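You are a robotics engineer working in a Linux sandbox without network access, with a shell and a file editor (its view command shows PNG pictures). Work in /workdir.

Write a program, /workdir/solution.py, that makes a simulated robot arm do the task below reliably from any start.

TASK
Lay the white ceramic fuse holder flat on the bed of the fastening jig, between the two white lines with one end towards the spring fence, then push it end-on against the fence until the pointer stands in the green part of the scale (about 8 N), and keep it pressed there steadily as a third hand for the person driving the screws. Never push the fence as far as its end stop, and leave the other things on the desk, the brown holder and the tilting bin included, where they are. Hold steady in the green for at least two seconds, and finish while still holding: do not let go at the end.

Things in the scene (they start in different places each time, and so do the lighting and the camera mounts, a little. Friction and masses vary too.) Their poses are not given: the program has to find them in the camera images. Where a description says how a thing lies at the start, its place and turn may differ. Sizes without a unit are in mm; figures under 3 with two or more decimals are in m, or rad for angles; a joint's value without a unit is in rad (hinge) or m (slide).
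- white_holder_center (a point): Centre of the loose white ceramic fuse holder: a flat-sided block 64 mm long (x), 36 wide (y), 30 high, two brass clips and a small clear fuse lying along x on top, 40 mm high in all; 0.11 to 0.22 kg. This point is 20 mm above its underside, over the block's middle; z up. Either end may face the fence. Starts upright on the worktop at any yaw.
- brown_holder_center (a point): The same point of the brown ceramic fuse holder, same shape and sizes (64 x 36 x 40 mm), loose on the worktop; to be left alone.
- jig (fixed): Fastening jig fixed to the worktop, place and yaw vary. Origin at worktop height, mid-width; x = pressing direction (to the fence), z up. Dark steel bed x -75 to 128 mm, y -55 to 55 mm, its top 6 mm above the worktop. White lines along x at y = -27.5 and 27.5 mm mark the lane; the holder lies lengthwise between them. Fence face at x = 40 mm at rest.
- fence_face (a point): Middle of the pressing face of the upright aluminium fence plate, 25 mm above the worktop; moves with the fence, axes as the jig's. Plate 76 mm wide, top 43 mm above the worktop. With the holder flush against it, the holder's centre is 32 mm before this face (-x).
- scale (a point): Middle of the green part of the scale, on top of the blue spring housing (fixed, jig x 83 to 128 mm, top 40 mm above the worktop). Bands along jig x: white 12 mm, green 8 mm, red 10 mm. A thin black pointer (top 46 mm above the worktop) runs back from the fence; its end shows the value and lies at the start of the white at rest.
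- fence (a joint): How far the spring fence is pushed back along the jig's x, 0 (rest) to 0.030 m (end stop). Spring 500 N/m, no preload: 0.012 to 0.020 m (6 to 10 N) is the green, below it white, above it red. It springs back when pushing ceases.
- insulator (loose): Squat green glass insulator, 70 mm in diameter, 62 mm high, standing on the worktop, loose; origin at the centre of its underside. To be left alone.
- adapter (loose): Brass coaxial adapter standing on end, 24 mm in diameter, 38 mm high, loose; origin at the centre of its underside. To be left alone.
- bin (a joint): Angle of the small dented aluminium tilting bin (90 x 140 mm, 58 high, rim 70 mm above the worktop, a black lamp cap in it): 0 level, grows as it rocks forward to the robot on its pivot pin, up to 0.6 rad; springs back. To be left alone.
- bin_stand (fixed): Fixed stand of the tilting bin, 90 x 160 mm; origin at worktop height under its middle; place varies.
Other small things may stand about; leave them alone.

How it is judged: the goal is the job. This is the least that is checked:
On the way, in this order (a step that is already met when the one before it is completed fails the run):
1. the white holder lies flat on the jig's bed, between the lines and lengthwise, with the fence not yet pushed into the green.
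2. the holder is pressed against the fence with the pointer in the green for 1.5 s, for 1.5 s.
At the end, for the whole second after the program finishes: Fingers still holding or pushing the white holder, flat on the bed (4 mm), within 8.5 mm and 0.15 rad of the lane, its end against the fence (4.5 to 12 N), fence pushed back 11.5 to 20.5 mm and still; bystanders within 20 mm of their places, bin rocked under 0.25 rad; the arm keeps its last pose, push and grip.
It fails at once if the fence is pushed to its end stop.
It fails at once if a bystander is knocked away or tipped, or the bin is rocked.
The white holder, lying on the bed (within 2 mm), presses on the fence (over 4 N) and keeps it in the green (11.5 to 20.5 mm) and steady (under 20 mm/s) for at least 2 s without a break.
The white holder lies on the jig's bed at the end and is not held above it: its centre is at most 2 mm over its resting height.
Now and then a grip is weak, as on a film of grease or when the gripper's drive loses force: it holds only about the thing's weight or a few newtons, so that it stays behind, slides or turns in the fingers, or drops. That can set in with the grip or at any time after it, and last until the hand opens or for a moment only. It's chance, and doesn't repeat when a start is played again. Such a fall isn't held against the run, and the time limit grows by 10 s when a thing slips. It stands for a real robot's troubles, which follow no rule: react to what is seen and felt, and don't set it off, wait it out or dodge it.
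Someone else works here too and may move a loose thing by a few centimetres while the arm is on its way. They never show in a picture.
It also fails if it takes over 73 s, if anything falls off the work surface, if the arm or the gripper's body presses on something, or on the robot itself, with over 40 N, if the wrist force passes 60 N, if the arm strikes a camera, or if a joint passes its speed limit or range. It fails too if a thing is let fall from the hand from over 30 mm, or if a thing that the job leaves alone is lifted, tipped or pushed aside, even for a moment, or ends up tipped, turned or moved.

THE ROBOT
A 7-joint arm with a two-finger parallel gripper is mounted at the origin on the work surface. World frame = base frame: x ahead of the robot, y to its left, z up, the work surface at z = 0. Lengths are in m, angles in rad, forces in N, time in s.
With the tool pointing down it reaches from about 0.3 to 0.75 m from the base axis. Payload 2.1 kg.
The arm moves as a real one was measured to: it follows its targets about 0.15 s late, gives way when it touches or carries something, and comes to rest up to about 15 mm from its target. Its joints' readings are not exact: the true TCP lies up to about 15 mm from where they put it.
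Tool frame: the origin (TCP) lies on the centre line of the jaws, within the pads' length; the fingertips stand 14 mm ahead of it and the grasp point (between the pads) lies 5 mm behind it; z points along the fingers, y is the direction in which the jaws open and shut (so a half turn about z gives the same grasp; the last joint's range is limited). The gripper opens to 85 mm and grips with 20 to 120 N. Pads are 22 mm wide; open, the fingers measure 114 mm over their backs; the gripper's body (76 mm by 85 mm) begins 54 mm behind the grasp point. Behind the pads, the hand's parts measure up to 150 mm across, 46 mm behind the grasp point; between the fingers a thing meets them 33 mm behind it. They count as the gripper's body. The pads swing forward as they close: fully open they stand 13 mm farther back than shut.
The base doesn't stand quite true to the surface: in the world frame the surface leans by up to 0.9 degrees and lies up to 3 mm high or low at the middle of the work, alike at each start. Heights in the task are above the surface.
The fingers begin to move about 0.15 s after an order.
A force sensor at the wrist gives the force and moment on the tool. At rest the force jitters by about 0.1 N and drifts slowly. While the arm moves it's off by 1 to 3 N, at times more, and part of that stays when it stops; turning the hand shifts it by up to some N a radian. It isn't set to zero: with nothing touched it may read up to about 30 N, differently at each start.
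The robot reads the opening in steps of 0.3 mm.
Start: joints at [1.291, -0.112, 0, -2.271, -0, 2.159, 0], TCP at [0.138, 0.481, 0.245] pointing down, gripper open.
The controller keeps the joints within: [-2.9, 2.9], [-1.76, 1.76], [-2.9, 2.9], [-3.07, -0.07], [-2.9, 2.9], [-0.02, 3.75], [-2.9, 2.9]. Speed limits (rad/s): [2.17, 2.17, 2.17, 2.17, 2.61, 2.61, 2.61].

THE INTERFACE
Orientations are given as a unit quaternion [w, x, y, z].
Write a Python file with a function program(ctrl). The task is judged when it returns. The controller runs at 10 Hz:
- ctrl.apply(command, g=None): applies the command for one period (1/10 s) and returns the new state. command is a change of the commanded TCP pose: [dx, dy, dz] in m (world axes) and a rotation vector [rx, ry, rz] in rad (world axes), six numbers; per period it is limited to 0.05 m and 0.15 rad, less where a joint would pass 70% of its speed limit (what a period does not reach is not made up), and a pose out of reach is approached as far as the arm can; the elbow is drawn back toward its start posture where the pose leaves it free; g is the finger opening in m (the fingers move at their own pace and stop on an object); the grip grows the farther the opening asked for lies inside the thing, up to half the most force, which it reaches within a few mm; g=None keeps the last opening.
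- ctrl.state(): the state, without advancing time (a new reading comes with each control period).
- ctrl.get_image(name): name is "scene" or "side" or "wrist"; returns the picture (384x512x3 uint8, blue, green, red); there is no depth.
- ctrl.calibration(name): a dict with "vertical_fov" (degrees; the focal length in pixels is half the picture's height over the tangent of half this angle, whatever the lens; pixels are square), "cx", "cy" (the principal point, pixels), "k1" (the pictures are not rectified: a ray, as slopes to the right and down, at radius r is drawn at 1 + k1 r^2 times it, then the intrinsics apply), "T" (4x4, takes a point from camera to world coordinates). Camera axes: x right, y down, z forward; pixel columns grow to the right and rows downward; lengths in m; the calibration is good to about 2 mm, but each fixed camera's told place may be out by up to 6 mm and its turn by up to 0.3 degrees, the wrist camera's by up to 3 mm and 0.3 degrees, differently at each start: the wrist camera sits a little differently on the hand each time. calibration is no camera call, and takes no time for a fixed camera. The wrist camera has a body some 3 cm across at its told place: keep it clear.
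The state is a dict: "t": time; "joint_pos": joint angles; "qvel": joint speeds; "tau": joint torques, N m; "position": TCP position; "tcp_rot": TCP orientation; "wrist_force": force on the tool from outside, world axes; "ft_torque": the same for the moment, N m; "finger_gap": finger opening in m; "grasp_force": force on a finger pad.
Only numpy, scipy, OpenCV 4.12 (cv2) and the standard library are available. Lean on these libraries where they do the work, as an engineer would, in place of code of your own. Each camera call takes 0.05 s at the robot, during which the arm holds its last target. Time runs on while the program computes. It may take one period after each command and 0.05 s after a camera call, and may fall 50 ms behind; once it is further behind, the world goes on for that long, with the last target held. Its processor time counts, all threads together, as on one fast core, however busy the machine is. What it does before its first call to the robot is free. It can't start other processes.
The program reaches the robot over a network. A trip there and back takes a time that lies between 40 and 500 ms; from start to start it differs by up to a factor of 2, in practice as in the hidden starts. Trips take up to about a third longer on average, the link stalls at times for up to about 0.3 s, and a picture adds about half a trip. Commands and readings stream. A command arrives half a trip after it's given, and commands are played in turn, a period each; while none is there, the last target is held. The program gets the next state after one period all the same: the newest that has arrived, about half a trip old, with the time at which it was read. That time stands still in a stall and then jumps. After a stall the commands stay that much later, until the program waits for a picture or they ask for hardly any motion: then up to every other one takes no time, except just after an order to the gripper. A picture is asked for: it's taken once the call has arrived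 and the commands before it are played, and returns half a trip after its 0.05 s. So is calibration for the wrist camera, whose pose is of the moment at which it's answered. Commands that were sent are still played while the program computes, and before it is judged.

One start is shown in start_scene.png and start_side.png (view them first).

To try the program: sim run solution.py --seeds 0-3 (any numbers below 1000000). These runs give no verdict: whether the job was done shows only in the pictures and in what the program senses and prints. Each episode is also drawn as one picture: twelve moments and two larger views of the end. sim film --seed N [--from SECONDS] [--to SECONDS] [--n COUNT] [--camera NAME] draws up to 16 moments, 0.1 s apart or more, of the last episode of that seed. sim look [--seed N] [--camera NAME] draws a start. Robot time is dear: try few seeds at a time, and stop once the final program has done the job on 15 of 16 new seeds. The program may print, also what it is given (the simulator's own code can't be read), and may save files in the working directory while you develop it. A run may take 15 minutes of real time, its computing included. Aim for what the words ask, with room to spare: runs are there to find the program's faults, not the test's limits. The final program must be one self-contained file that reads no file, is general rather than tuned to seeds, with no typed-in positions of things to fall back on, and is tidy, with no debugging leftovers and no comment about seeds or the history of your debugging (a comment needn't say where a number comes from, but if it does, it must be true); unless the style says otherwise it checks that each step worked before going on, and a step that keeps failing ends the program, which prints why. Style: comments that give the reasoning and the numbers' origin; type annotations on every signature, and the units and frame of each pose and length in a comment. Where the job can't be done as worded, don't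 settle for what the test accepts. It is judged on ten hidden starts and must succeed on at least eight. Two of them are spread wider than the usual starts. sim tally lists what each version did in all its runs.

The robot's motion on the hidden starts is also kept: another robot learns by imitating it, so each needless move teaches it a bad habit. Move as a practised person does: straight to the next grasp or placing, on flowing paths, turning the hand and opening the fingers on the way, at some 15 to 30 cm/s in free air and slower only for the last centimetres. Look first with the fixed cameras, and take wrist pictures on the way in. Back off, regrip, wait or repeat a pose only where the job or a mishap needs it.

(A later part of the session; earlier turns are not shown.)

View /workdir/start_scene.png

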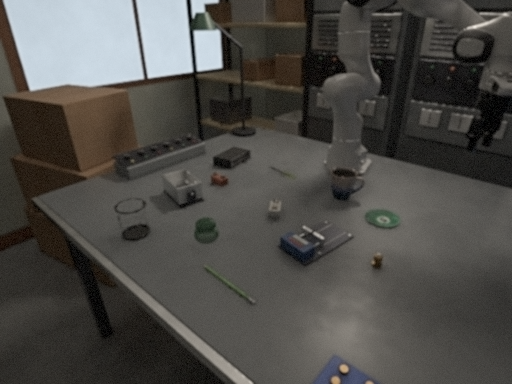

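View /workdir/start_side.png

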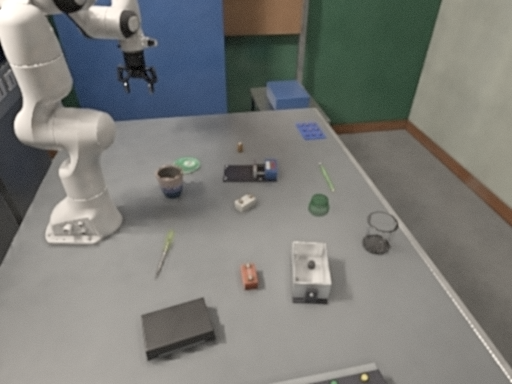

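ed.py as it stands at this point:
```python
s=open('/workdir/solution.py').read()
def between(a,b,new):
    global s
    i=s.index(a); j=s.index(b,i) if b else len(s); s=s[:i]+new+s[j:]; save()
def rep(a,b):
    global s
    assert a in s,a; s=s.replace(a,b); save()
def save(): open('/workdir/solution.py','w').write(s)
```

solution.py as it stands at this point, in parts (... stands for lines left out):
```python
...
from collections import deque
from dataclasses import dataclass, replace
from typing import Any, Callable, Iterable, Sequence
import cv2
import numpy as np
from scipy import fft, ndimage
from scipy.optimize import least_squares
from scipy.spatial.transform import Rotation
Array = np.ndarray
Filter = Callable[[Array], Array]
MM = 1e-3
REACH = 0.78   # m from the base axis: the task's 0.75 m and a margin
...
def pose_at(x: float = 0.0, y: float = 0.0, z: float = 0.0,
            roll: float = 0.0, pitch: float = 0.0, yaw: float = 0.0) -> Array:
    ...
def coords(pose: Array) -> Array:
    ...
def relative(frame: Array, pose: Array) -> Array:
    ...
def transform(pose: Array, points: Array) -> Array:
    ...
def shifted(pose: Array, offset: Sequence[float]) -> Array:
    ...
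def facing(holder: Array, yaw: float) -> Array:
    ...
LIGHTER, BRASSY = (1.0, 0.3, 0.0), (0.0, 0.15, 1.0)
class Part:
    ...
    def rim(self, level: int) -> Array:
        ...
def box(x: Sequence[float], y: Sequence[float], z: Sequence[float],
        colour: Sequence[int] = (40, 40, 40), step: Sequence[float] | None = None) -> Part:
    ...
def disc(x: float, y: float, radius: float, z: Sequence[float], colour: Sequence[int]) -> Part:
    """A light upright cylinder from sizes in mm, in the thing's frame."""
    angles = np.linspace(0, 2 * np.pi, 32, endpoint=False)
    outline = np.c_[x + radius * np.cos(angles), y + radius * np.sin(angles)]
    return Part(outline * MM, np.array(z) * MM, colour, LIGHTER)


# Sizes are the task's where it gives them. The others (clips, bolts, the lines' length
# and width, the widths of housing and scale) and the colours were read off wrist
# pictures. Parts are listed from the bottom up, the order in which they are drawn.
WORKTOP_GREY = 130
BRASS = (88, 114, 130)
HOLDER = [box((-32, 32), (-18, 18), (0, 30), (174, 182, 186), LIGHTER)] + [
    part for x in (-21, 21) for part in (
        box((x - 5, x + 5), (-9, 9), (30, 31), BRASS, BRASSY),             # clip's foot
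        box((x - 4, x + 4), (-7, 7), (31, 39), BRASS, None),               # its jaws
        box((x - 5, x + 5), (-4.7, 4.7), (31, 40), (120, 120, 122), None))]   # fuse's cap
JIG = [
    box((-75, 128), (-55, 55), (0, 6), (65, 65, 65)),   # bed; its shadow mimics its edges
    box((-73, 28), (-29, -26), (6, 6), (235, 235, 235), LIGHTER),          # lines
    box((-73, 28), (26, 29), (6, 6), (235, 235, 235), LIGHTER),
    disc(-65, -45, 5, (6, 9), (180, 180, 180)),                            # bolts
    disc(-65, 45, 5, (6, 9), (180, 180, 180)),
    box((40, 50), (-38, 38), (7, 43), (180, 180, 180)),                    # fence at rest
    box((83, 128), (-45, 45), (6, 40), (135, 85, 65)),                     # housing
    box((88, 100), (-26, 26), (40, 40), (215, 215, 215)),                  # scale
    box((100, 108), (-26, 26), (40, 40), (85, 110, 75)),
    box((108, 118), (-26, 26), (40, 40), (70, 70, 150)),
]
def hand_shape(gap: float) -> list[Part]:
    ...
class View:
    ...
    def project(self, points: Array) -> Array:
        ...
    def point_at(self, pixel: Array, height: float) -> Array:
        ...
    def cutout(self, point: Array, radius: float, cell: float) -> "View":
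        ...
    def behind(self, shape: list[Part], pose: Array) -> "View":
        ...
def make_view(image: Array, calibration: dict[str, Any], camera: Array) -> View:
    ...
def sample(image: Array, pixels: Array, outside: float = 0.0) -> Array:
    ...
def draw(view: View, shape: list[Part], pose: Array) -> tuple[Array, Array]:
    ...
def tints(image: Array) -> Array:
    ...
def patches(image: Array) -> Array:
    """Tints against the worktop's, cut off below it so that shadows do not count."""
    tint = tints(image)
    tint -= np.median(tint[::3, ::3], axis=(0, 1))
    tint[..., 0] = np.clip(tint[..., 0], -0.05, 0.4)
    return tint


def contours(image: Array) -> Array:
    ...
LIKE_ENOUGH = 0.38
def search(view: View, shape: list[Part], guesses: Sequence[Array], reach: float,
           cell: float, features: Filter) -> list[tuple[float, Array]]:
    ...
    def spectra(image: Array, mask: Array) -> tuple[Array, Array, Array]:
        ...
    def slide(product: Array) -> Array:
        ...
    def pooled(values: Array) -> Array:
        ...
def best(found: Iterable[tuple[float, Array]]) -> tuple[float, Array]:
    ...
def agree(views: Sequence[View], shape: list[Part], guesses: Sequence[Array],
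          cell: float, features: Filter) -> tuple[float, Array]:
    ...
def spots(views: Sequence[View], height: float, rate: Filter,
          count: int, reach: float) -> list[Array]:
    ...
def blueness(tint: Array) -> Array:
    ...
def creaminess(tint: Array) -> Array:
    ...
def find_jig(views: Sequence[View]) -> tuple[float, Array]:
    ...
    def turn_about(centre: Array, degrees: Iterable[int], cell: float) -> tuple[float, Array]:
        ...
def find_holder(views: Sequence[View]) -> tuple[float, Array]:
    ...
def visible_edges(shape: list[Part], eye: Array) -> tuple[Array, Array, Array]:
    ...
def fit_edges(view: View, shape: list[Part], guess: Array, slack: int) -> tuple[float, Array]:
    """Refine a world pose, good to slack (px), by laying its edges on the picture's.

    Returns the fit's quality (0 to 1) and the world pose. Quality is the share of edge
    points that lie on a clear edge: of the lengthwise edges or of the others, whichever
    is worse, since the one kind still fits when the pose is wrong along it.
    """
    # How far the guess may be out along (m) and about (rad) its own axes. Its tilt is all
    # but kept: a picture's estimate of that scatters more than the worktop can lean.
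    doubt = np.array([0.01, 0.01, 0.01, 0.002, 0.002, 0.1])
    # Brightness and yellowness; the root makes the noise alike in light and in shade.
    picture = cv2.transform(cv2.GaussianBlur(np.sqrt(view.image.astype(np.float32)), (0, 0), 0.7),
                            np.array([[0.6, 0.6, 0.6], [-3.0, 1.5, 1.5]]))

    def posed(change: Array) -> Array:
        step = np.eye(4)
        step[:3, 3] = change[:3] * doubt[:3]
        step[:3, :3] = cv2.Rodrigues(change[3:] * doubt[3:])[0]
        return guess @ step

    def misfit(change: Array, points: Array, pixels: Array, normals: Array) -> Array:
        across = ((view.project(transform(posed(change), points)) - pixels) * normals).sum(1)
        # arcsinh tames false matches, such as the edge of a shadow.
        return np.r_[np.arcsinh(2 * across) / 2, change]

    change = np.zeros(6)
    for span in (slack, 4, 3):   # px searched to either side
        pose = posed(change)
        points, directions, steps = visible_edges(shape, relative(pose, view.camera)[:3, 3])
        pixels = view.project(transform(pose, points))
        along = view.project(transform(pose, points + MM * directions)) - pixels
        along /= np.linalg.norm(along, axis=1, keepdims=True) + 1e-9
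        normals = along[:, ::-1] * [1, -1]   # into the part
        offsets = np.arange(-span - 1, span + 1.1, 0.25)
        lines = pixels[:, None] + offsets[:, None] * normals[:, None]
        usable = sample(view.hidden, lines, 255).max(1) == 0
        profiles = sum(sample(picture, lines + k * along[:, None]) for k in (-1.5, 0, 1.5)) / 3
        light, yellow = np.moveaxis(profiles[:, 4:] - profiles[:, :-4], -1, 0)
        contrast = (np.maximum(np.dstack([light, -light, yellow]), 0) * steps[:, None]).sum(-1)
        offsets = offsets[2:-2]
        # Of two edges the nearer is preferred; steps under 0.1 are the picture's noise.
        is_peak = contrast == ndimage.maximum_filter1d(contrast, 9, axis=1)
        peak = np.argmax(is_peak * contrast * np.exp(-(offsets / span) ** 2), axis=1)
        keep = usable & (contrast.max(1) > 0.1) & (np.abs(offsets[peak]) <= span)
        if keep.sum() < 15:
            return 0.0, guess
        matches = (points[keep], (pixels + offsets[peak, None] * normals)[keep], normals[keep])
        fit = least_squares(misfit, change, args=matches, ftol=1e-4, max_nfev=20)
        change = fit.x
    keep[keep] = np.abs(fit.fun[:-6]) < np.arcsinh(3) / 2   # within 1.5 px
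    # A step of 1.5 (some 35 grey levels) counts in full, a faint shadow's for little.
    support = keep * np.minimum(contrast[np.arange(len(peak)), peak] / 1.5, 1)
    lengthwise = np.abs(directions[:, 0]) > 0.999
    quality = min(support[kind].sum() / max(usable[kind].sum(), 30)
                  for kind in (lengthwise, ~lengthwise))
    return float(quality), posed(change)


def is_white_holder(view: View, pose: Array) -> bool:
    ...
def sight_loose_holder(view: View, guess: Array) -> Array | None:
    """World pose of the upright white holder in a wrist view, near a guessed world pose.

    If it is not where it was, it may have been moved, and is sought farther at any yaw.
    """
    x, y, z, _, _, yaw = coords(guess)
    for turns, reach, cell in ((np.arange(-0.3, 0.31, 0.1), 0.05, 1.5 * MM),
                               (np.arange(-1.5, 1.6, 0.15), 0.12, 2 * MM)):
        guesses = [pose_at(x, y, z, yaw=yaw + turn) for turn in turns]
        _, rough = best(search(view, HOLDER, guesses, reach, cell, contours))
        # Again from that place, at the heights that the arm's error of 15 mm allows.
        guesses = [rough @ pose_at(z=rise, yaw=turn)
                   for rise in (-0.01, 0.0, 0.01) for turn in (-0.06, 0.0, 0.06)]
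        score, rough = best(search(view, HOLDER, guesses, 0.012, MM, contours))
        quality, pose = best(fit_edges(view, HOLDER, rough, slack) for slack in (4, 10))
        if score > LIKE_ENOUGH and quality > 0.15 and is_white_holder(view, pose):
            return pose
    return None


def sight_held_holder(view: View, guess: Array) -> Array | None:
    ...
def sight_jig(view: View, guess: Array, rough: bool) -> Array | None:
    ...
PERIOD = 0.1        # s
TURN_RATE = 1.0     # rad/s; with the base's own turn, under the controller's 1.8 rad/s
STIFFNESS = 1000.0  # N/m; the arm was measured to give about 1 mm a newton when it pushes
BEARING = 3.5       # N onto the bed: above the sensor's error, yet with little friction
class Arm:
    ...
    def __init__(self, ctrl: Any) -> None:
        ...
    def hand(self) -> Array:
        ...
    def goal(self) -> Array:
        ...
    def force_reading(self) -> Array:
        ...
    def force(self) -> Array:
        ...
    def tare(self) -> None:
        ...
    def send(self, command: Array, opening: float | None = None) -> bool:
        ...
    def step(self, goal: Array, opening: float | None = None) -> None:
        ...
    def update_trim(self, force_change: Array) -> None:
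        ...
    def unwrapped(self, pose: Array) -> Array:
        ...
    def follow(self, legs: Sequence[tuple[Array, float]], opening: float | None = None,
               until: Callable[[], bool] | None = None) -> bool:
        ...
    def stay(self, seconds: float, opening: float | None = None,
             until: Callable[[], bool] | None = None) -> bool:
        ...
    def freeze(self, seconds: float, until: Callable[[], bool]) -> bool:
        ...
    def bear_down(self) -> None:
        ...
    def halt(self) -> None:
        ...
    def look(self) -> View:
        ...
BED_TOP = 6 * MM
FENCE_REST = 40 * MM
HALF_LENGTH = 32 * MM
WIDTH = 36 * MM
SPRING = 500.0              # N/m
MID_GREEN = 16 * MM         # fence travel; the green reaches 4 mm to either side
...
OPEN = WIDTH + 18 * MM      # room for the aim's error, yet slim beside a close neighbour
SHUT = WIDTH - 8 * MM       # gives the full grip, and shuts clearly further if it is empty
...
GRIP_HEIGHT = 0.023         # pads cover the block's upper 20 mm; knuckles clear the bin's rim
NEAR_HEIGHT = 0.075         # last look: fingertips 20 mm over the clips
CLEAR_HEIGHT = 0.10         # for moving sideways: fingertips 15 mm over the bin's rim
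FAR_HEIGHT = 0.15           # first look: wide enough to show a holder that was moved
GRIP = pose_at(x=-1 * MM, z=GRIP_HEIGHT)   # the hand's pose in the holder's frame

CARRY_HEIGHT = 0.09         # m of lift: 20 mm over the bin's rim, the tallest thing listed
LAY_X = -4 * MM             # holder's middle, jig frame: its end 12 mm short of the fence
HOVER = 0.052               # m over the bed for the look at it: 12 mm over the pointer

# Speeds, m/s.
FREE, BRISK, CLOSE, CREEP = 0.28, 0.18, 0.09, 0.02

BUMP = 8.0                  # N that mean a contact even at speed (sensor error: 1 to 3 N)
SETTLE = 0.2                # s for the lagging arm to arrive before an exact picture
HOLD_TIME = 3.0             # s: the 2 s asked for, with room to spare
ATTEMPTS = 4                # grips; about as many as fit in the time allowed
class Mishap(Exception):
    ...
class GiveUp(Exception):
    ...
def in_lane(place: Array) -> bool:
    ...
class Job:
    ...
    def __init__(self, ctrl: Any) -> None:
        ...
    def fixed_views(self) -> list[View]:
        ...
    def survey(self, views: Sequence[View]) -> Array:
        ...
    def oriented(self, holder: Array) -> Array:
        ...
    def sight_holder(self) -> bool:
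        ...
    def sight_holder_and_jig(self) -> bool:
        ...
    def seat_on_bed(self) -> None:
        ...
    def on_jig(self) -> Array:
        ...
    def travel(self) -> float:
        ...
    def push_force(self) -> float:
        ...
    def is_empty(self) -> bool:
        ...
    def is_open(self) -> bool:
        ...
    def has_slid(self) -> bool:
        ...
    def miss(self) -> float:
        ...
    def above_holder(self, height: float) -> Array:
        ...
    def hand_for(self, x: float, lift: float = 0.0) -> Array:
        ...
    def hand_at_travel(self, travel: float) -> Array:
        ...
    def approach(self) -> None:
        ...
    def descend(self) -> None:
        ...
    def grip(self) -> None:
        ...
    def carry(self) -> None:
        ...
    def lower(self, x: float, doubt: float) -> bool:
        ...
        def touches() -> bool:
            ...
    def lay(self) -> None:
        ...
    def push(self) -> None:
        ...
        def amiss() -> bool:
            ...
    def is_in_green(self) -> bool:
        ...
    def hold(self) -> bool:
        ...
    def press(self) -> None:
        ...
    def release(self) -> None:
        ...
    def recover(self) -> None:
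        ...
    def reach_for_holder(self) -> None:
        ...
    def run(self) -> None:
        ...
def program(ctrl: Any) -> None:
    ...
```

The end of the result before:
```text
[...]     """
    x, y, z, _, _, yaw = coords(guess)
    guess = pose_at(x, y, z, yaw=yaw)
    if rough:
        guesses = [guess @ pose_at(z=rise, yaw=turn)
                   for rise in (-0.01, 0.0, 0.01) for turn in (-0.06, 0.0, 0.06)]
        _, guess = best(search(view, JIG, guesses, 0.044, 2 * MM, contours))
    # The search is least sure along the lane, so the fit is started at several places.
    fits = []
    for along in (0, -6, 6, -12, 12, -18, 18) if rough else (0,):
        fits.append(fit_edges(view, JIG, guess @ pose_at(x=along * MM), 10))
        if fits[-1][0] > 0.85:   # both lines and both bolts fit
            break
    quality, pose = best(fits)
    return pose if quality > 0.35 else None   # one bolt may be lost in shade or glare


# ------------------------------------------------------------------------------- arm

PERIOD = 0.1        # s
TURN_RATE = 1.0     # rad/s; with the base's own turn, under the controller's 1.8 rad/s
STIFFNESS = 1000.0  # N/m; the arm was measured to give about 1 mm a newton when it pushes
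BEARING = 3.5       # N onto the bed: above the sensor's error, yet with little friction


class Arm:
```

```bash
cd /workdir; export OPENBLAS_NUM_THREADS=1; python3 - <<'E'
from ed import *
rep("        quality, pose = best(fit_edges(view, HOLDER, rough, slack) for slack in (4, 10))","""        # The top and the foot of its end look alike, so start to either side as well.
        quality, pose = best(fit_edges(view, HOLDER, rough @ pose_at(x=along * MM), 6)
                             for along in (0, -4, 4))""")
rep("        box((x - 4, x + 4), (-7, 7), (31, 39), BRASS, None),               # its jaws","        box((x - 4, x + 4), (-7, 7), (31, 39), BRASS),                     # its jaws")
rep("(120, 120, 122), None))]   #","(120, 120, 122)))]      #")
rep("and the colours were read off wrist\n# pictures. Parts","and the colours were estimated from\n# pictures. Parts")
rep('"""Tints against the worktop\'s, cut off below it so that shadows do not count."""','"""Tints against the worktop\'s, with brightness cut off so that shadows do not count."""')
rep("# A step of 1.5 (some 35 grey levels) counts in full,","# A step of 1.5 (some 20 grey levels a pixel) counts in full,")
rep("m over the bed for the look at it: 12 mm","m over the bed for the look at it: 12 mm")
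E
python3 t6.py | grep loose | sed 's/moved.*//' | python3 -c "
import sys,re
for l in sys.stdin: print('None' if 'None' in l else max(map(float,re.findall(r'\[([^\]]*)\]',l)[-1].split())),end=' ')"; echo; awk 'length>100' solution.py; sim run solution.py --seeds 1000-1005 | grep -v -e printed | sed 's/peaks (.*limit): //'
```

```text
0.67 0.53 0.67 0.5 0.79 0.66 None 0.81 0.7 0.69 0.46 0.59 0.36 0.53 0.59 0.47 0.59 0.53 0.41 0.74 0.63 0.74 0.64 0.62 0.53 0.37 0.63 0.52 0.75 0.47 0.73 0.59 None 0.75 0.52 0.71 0.46 0.76 0.66 0.61 0.55 0.74 0.65 0.64 0.5 
seed 1000: ran (21.48 s, 0.84 s of it while the program computed)
  {'wrist_N': 10.0, 'joint_speed': 0.38}; upsets: ['white_holder was moved 30 mm at 4.0 s']
    Holding: fence at 15.3 mm, pushing with 9.3 N.
seed 1001: ran (21.27 s, 0.88 s of it while the program computed)
  {'wrist_N': 9.41, 'joint_speed': 0.31}; upsets: ['white_holder was moved 31 mm at 4.3 s']
    Holding: fence at 14.7 mm, pushing with 9.2 N.
seed 1002: ran (20.29 s, 0.89 s of it while the program computed)
  {'wrist_N': 10.27, 'joint_speed': 0.29}
    Holding: fence at 17.0 mm, pushing with 10.1 N.
seed 1003: ran (19.87 s, 0.85 s of it while the program computed)
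  {'wrist_N': 9.44, 'joint_speed': 0.41}; upsets: ['white_holder was moved 34 mm at 4.0 s']
    Holding: fence at 16.0 mm, pushing with 8.2 N.
seed 1004: ran (19.59 s, 0.78 s of it while the program computed)
  {'wrist_N': 9.35, 'joint_speed': 0.33}; upsets: ['white_holder was moved 32 mm at 3.6 s']
    Holding: fence at 16.9 mm, pushing with 9.3 N.
seed 1005: ran (19.42 s, 0.95 s of it while the program computed)
  {'wrist_N': 8.94, 'joint_speed': 0.48}
    Holding: fence at 15.5 mm, pushing with 8.6 N.
seed 1000 drawn, picture: /workdir/pics/film_34_1000.png
seed 1001 drawn, picture: /workdir/pics/film_34_1001.png
seed 1002 drawn, picture: /workdir/pics/film_34_1002.png
seed 1003 drawn, picture: /workdir/pics/film_34_1003.png
seed 1004 drawn, picture: /workdir/pics/film_34_1004.png
seed 1005 drawn, picture: /workdir/pics/film_34_1005.png
6 run
```

```bash
cd /workdir; sim run solution.py --seeds 1006-1010 | grep -v -e printed -e drawn | sed 's/peaks (.*limit): //'; sim film --seed 1001 --from 3 --to 16 --n 16 --camera side
```

```text
seed 1006: ran (20.18 s, 0.79 s of it while the program computed)
  {'wrist_N': 10.06, 'joint_speed': 0.33}; upsets: ['white_holder was moved 27 mm at 3.9 s']
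    Holding: fence at 17.6 mm, pushing with 9.7 N.
seed 1007: ran (20.25 s, 0.79 s of it while the program computed)
  {'wrist_N': 10.21, 'joint_speed': 0.49}; upsets: ['white_holder was moved 19 mm at 3.2 s']
    Holding: fence at 15.2 mm, pushing with 8.2 N.
seed 1008: ran (18.85 s, 0.77 s of it while the program computed)
  {'wrist_N': 10.46, 'joint_speed': 0.26}; upsets: ['white_holder was moved 19 mm at 2.7 s']
    Holding: fence at 17.6 mm, pushing with 10.0 N.
seed 1009: ran (20.2 s, 0.78 s of it while the program computed)
  {'wrist_N': 9.16, 'joint_speed': 0.54}; upsets: ['white_holder was moved 32 mm at 3.7 s']
    Holding: fence at 16.2 mm, pushing with 8.6 N.
seed 1010: ran (18.75 s, 0.78 s of it while the program computed)
  {'wrist_N': 9.52, 'joint_speed': 0.26}
    Holding: fence at 16.5 mm, pushing with 9.0 N.
5 run
picture: /workdir/pics/part_0_1001.png
```

View /workdir/pics/part_0_1001.png

```bash
cd /workdir; sim run solution.py --seeds 1011-1015 | grep -v -e printed -e drawn | sed 's/peaks (.*limit): //'; python3 -c "
import cv2,glob,numpy as np
F=[cv2.imread(sorted(glob.glob(f'pics/film_*_{s}.png'))[-1]) for s in range(1000,1016)]
g=lambda I:np.vstack([np.hstack(I[i:i+4]) for i in range(0,16,4)])
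cv2.imwrite('m.png',g([cv2.resize(f[675:,:600],(400,300),interpolation=cv2.INTER_AREA) for f in F]))
cv2.imwrite('m2.png',g([cv2.resize(np.vstack([f[75:160,50:260],f[525:610,950:1160]]),None,fx=2.2,fy=2.2,interpolation=cv2.INTER_CUBIC) for f in F]))"; sim tally | tail -25
```

View /workdir/m.png

View /workdir/m2.png

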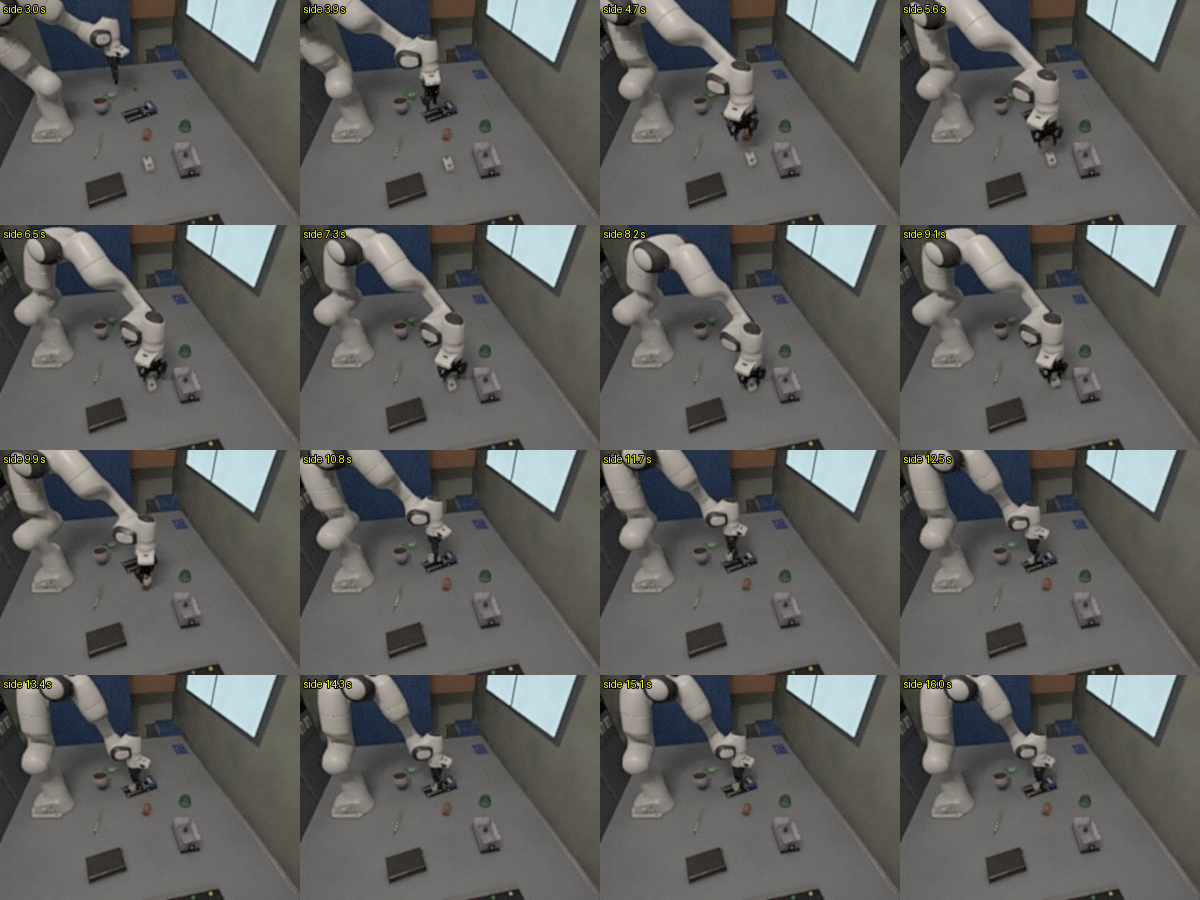

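```text
seed 1011: ran (19.92 s, 0.82 s of it while the program computed)
  {'wrist_N': 9.26, 'joint_speed': 0.26}; upsets: ['white_holder was moved 32 mm at 3.7 s']
    Holding: fence at 16.3 mm, pushing with 8.8 N.
seed 1012: ran (19.77 s, 0.82 s of it while the program computed)
  {'wrist_N': 10.37, 'joint_speed': 0.26}
    Holding: fence at 17.2 mm, pushing with 9.6 N.
seed 1013: ran (21.71 s, 0.82 s of it while the program computed)
  {'wrist_N': 9.6, 'joint_speed': 0.41}; upsets: ['white_holder was moved 30 mm at 4.4 s']
    Holding: fence at 16.1 mm, pushing with 8.7 N.
seed 1014: ran (19.84 s, 0.77 s of it while the program computed)
  {'wrist_N': 11.79, 'joint_speed': 0.26}
    Holding: fence at 18.7 mm, pushing with 10.9 N.
seed 1015: ran (20.22 s, 0.86 s of it while the program computed)
  {'wrist_N': 11.35, 'joint_speed': 0.61}; upsets: ['white_holder was moved 29 mm at 3.7 s']
    Holding: fence at 17.2 mm, pushing with 9.6 N.
5 run
version 1, probe0.py: 4 runs, on seeds 0-3; peak wrist force 0 N, highest fall 0 mm, largest shift of a thing to be left alone 0 mm
version 2, probe1.py: 1 runs, on seeds 0; peak wrist force 2 N, highest fall 0 mm, largest shift of a thing to be left alone 0 mm
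version 3, dev.py: 2 runs, on seeds 0-1; peak wrist force 10 N, highest fall 0 mm, largest shift of a thing to be left alone 0 mm
version 4, dev.py: 4 runs, on seeds 1-4; peak wrist force 14 N, highest fall 0 mm, largest shift of a thing to be left alone 0 mm
version 5, dev.py: 4 runs, on seeds 5-8; peak wrist force 14 N, highest fall 0 mm, largest shift of a thing to be left alone 0 mm
version 6, dev.py: 5 runs, on seeds 9-13; peak wrist force 12 N, highest fall 0 mm, largest shift of a thing to be left alone 0 mm
version 7, dev.py: 5 runs, on seeds 12,14-17; peak wrist force 11 N, highest fall 0 mm, largest shift of a thing to be left alone 0 mm
version 8, dev.py: 3 runs, on seeds 5,11,13; peak wrist force 11 N, highest fall 69 mm, largest shift of a thing to be left alone 0 mm
version 9, solution.py as it stands: 16 runs, on seeds 1000-1015; peak wrist force 12 N, highest fall 0 mm, largest shift of a thing to be left alone 0 mm
```

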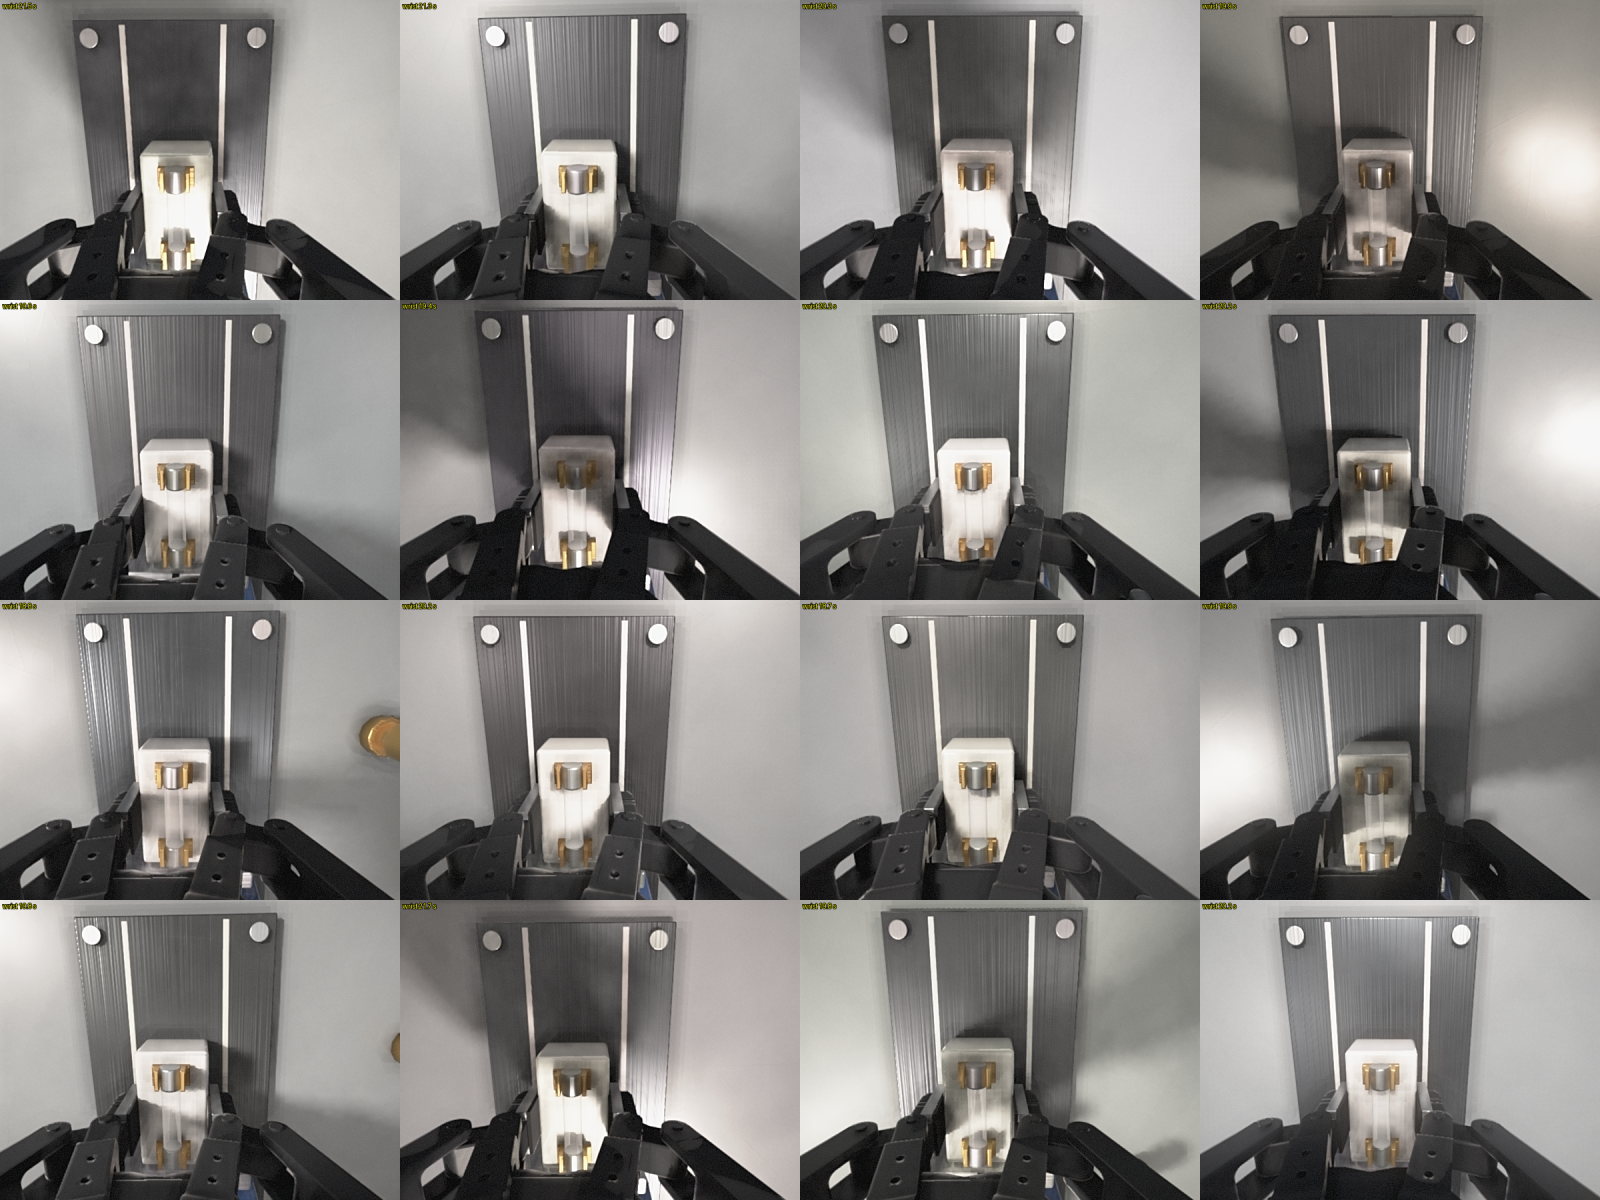

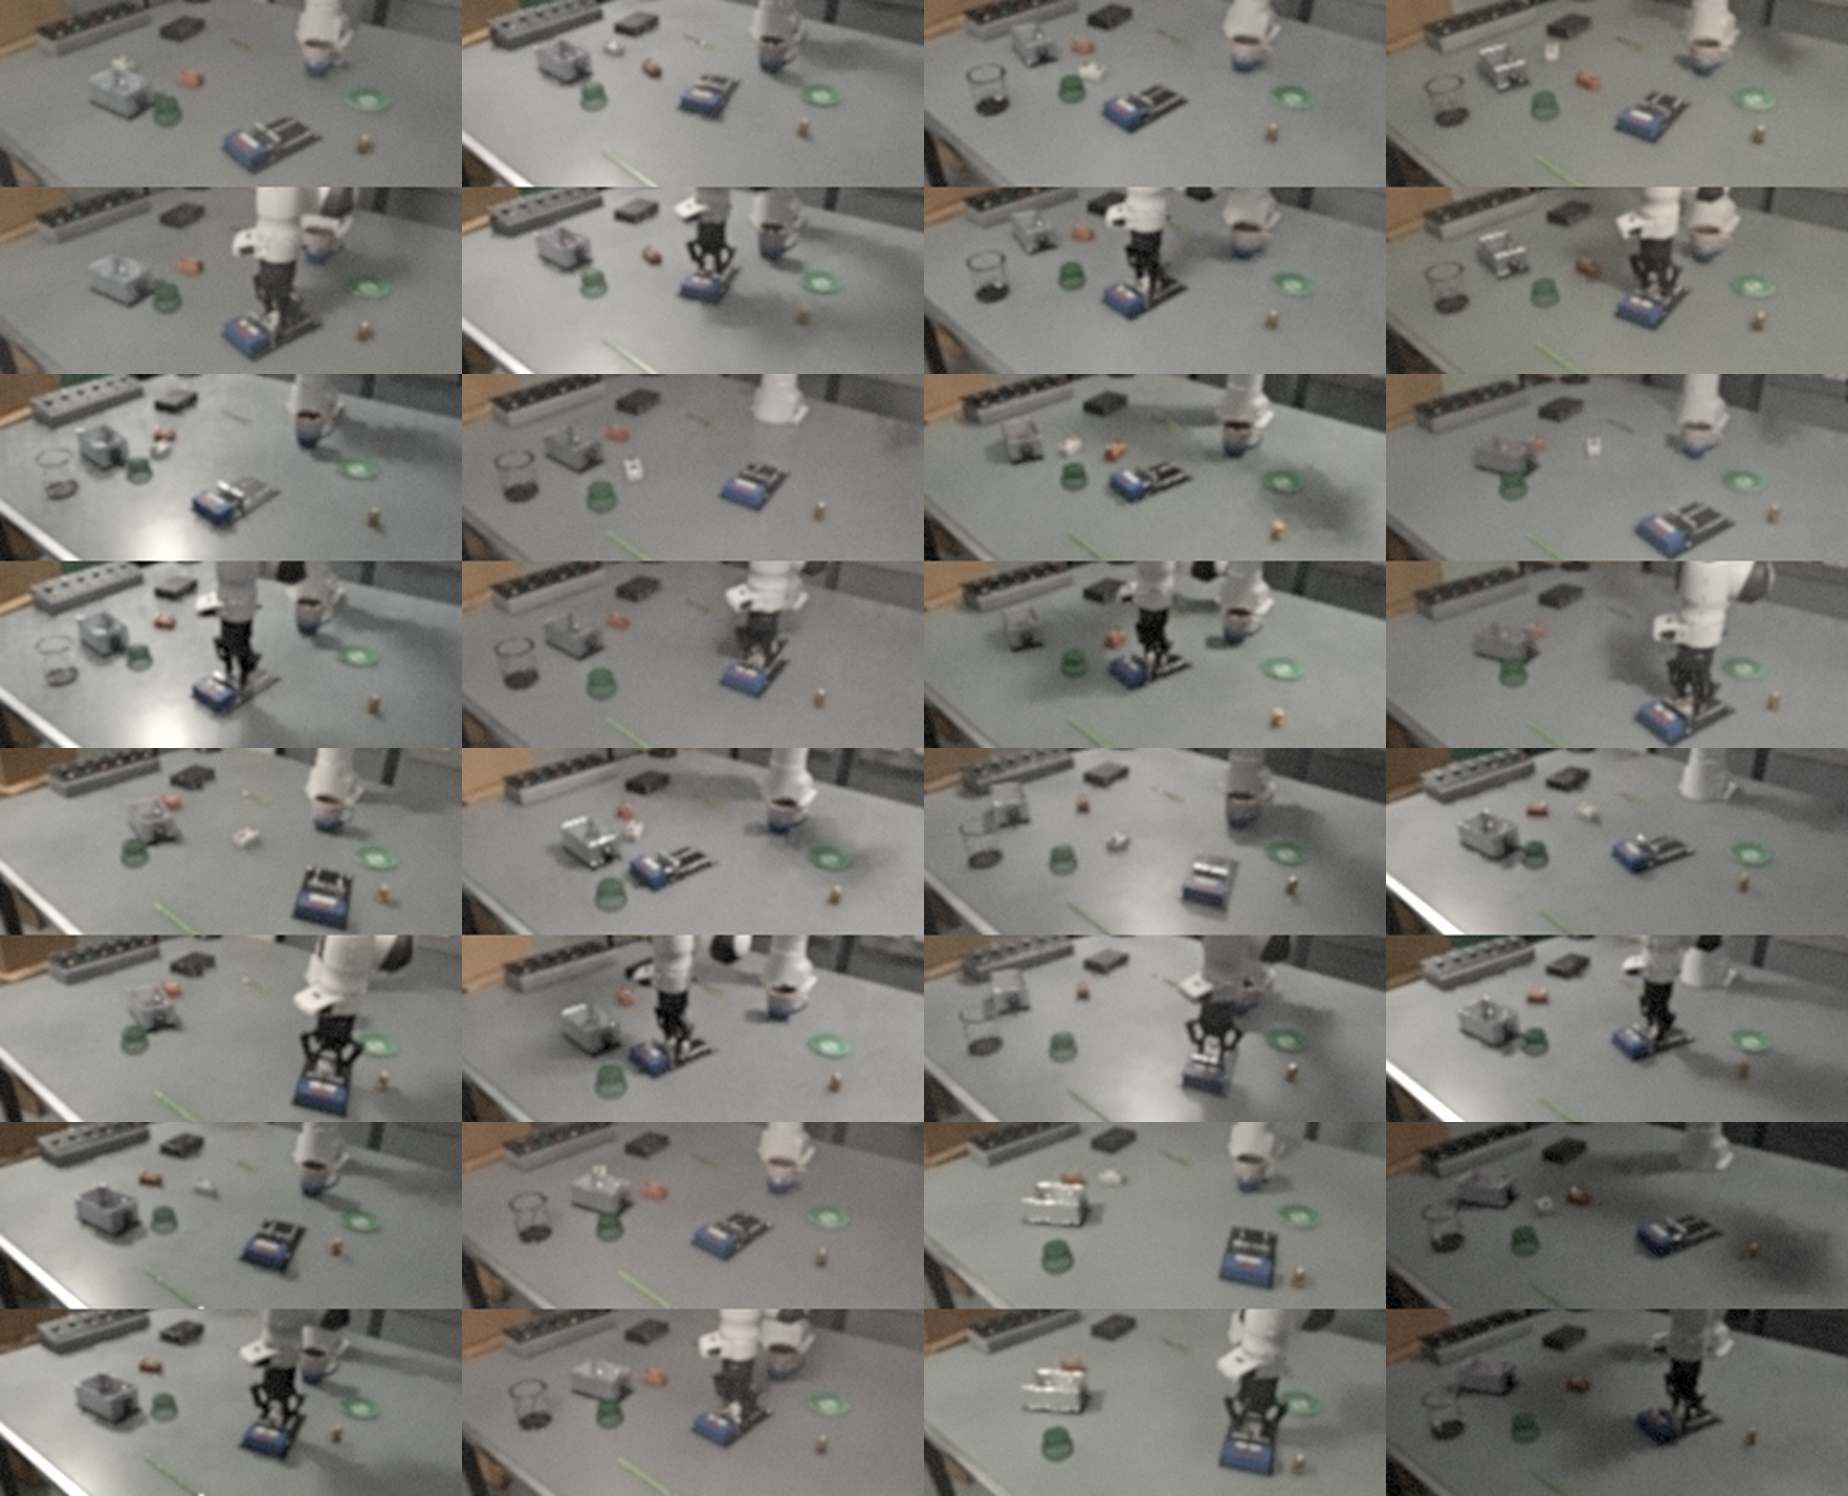

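```bash
cd /workdir; python3 - <<'E'
import ast,re
s=open('solution.py').read();t=ast.parse(s)
print('unannotated',[f.name for f in ast.walk(t) if isinstance(f,ast.FunctionDef) and (f.returns is None or any(a.annotation is None and a.arg!='self' for a in f.args.args))])
names=[f.name for f in ast.walk(t) if isinstance(f,(ast.FunctionDef,ast.ClassDef))]+re.findall(r'^([A-Z_]+) =',s,re.M)
print('unused',[n for n in names if len(re.findall(r'\b'+n+r'\b',s))<2]);print('leftovers',re.findall(r'seed|pickle|\bopen\(|imwrite|debug',s))
E
```

```text
unannotated []
unused ['program']
leftovers []
```

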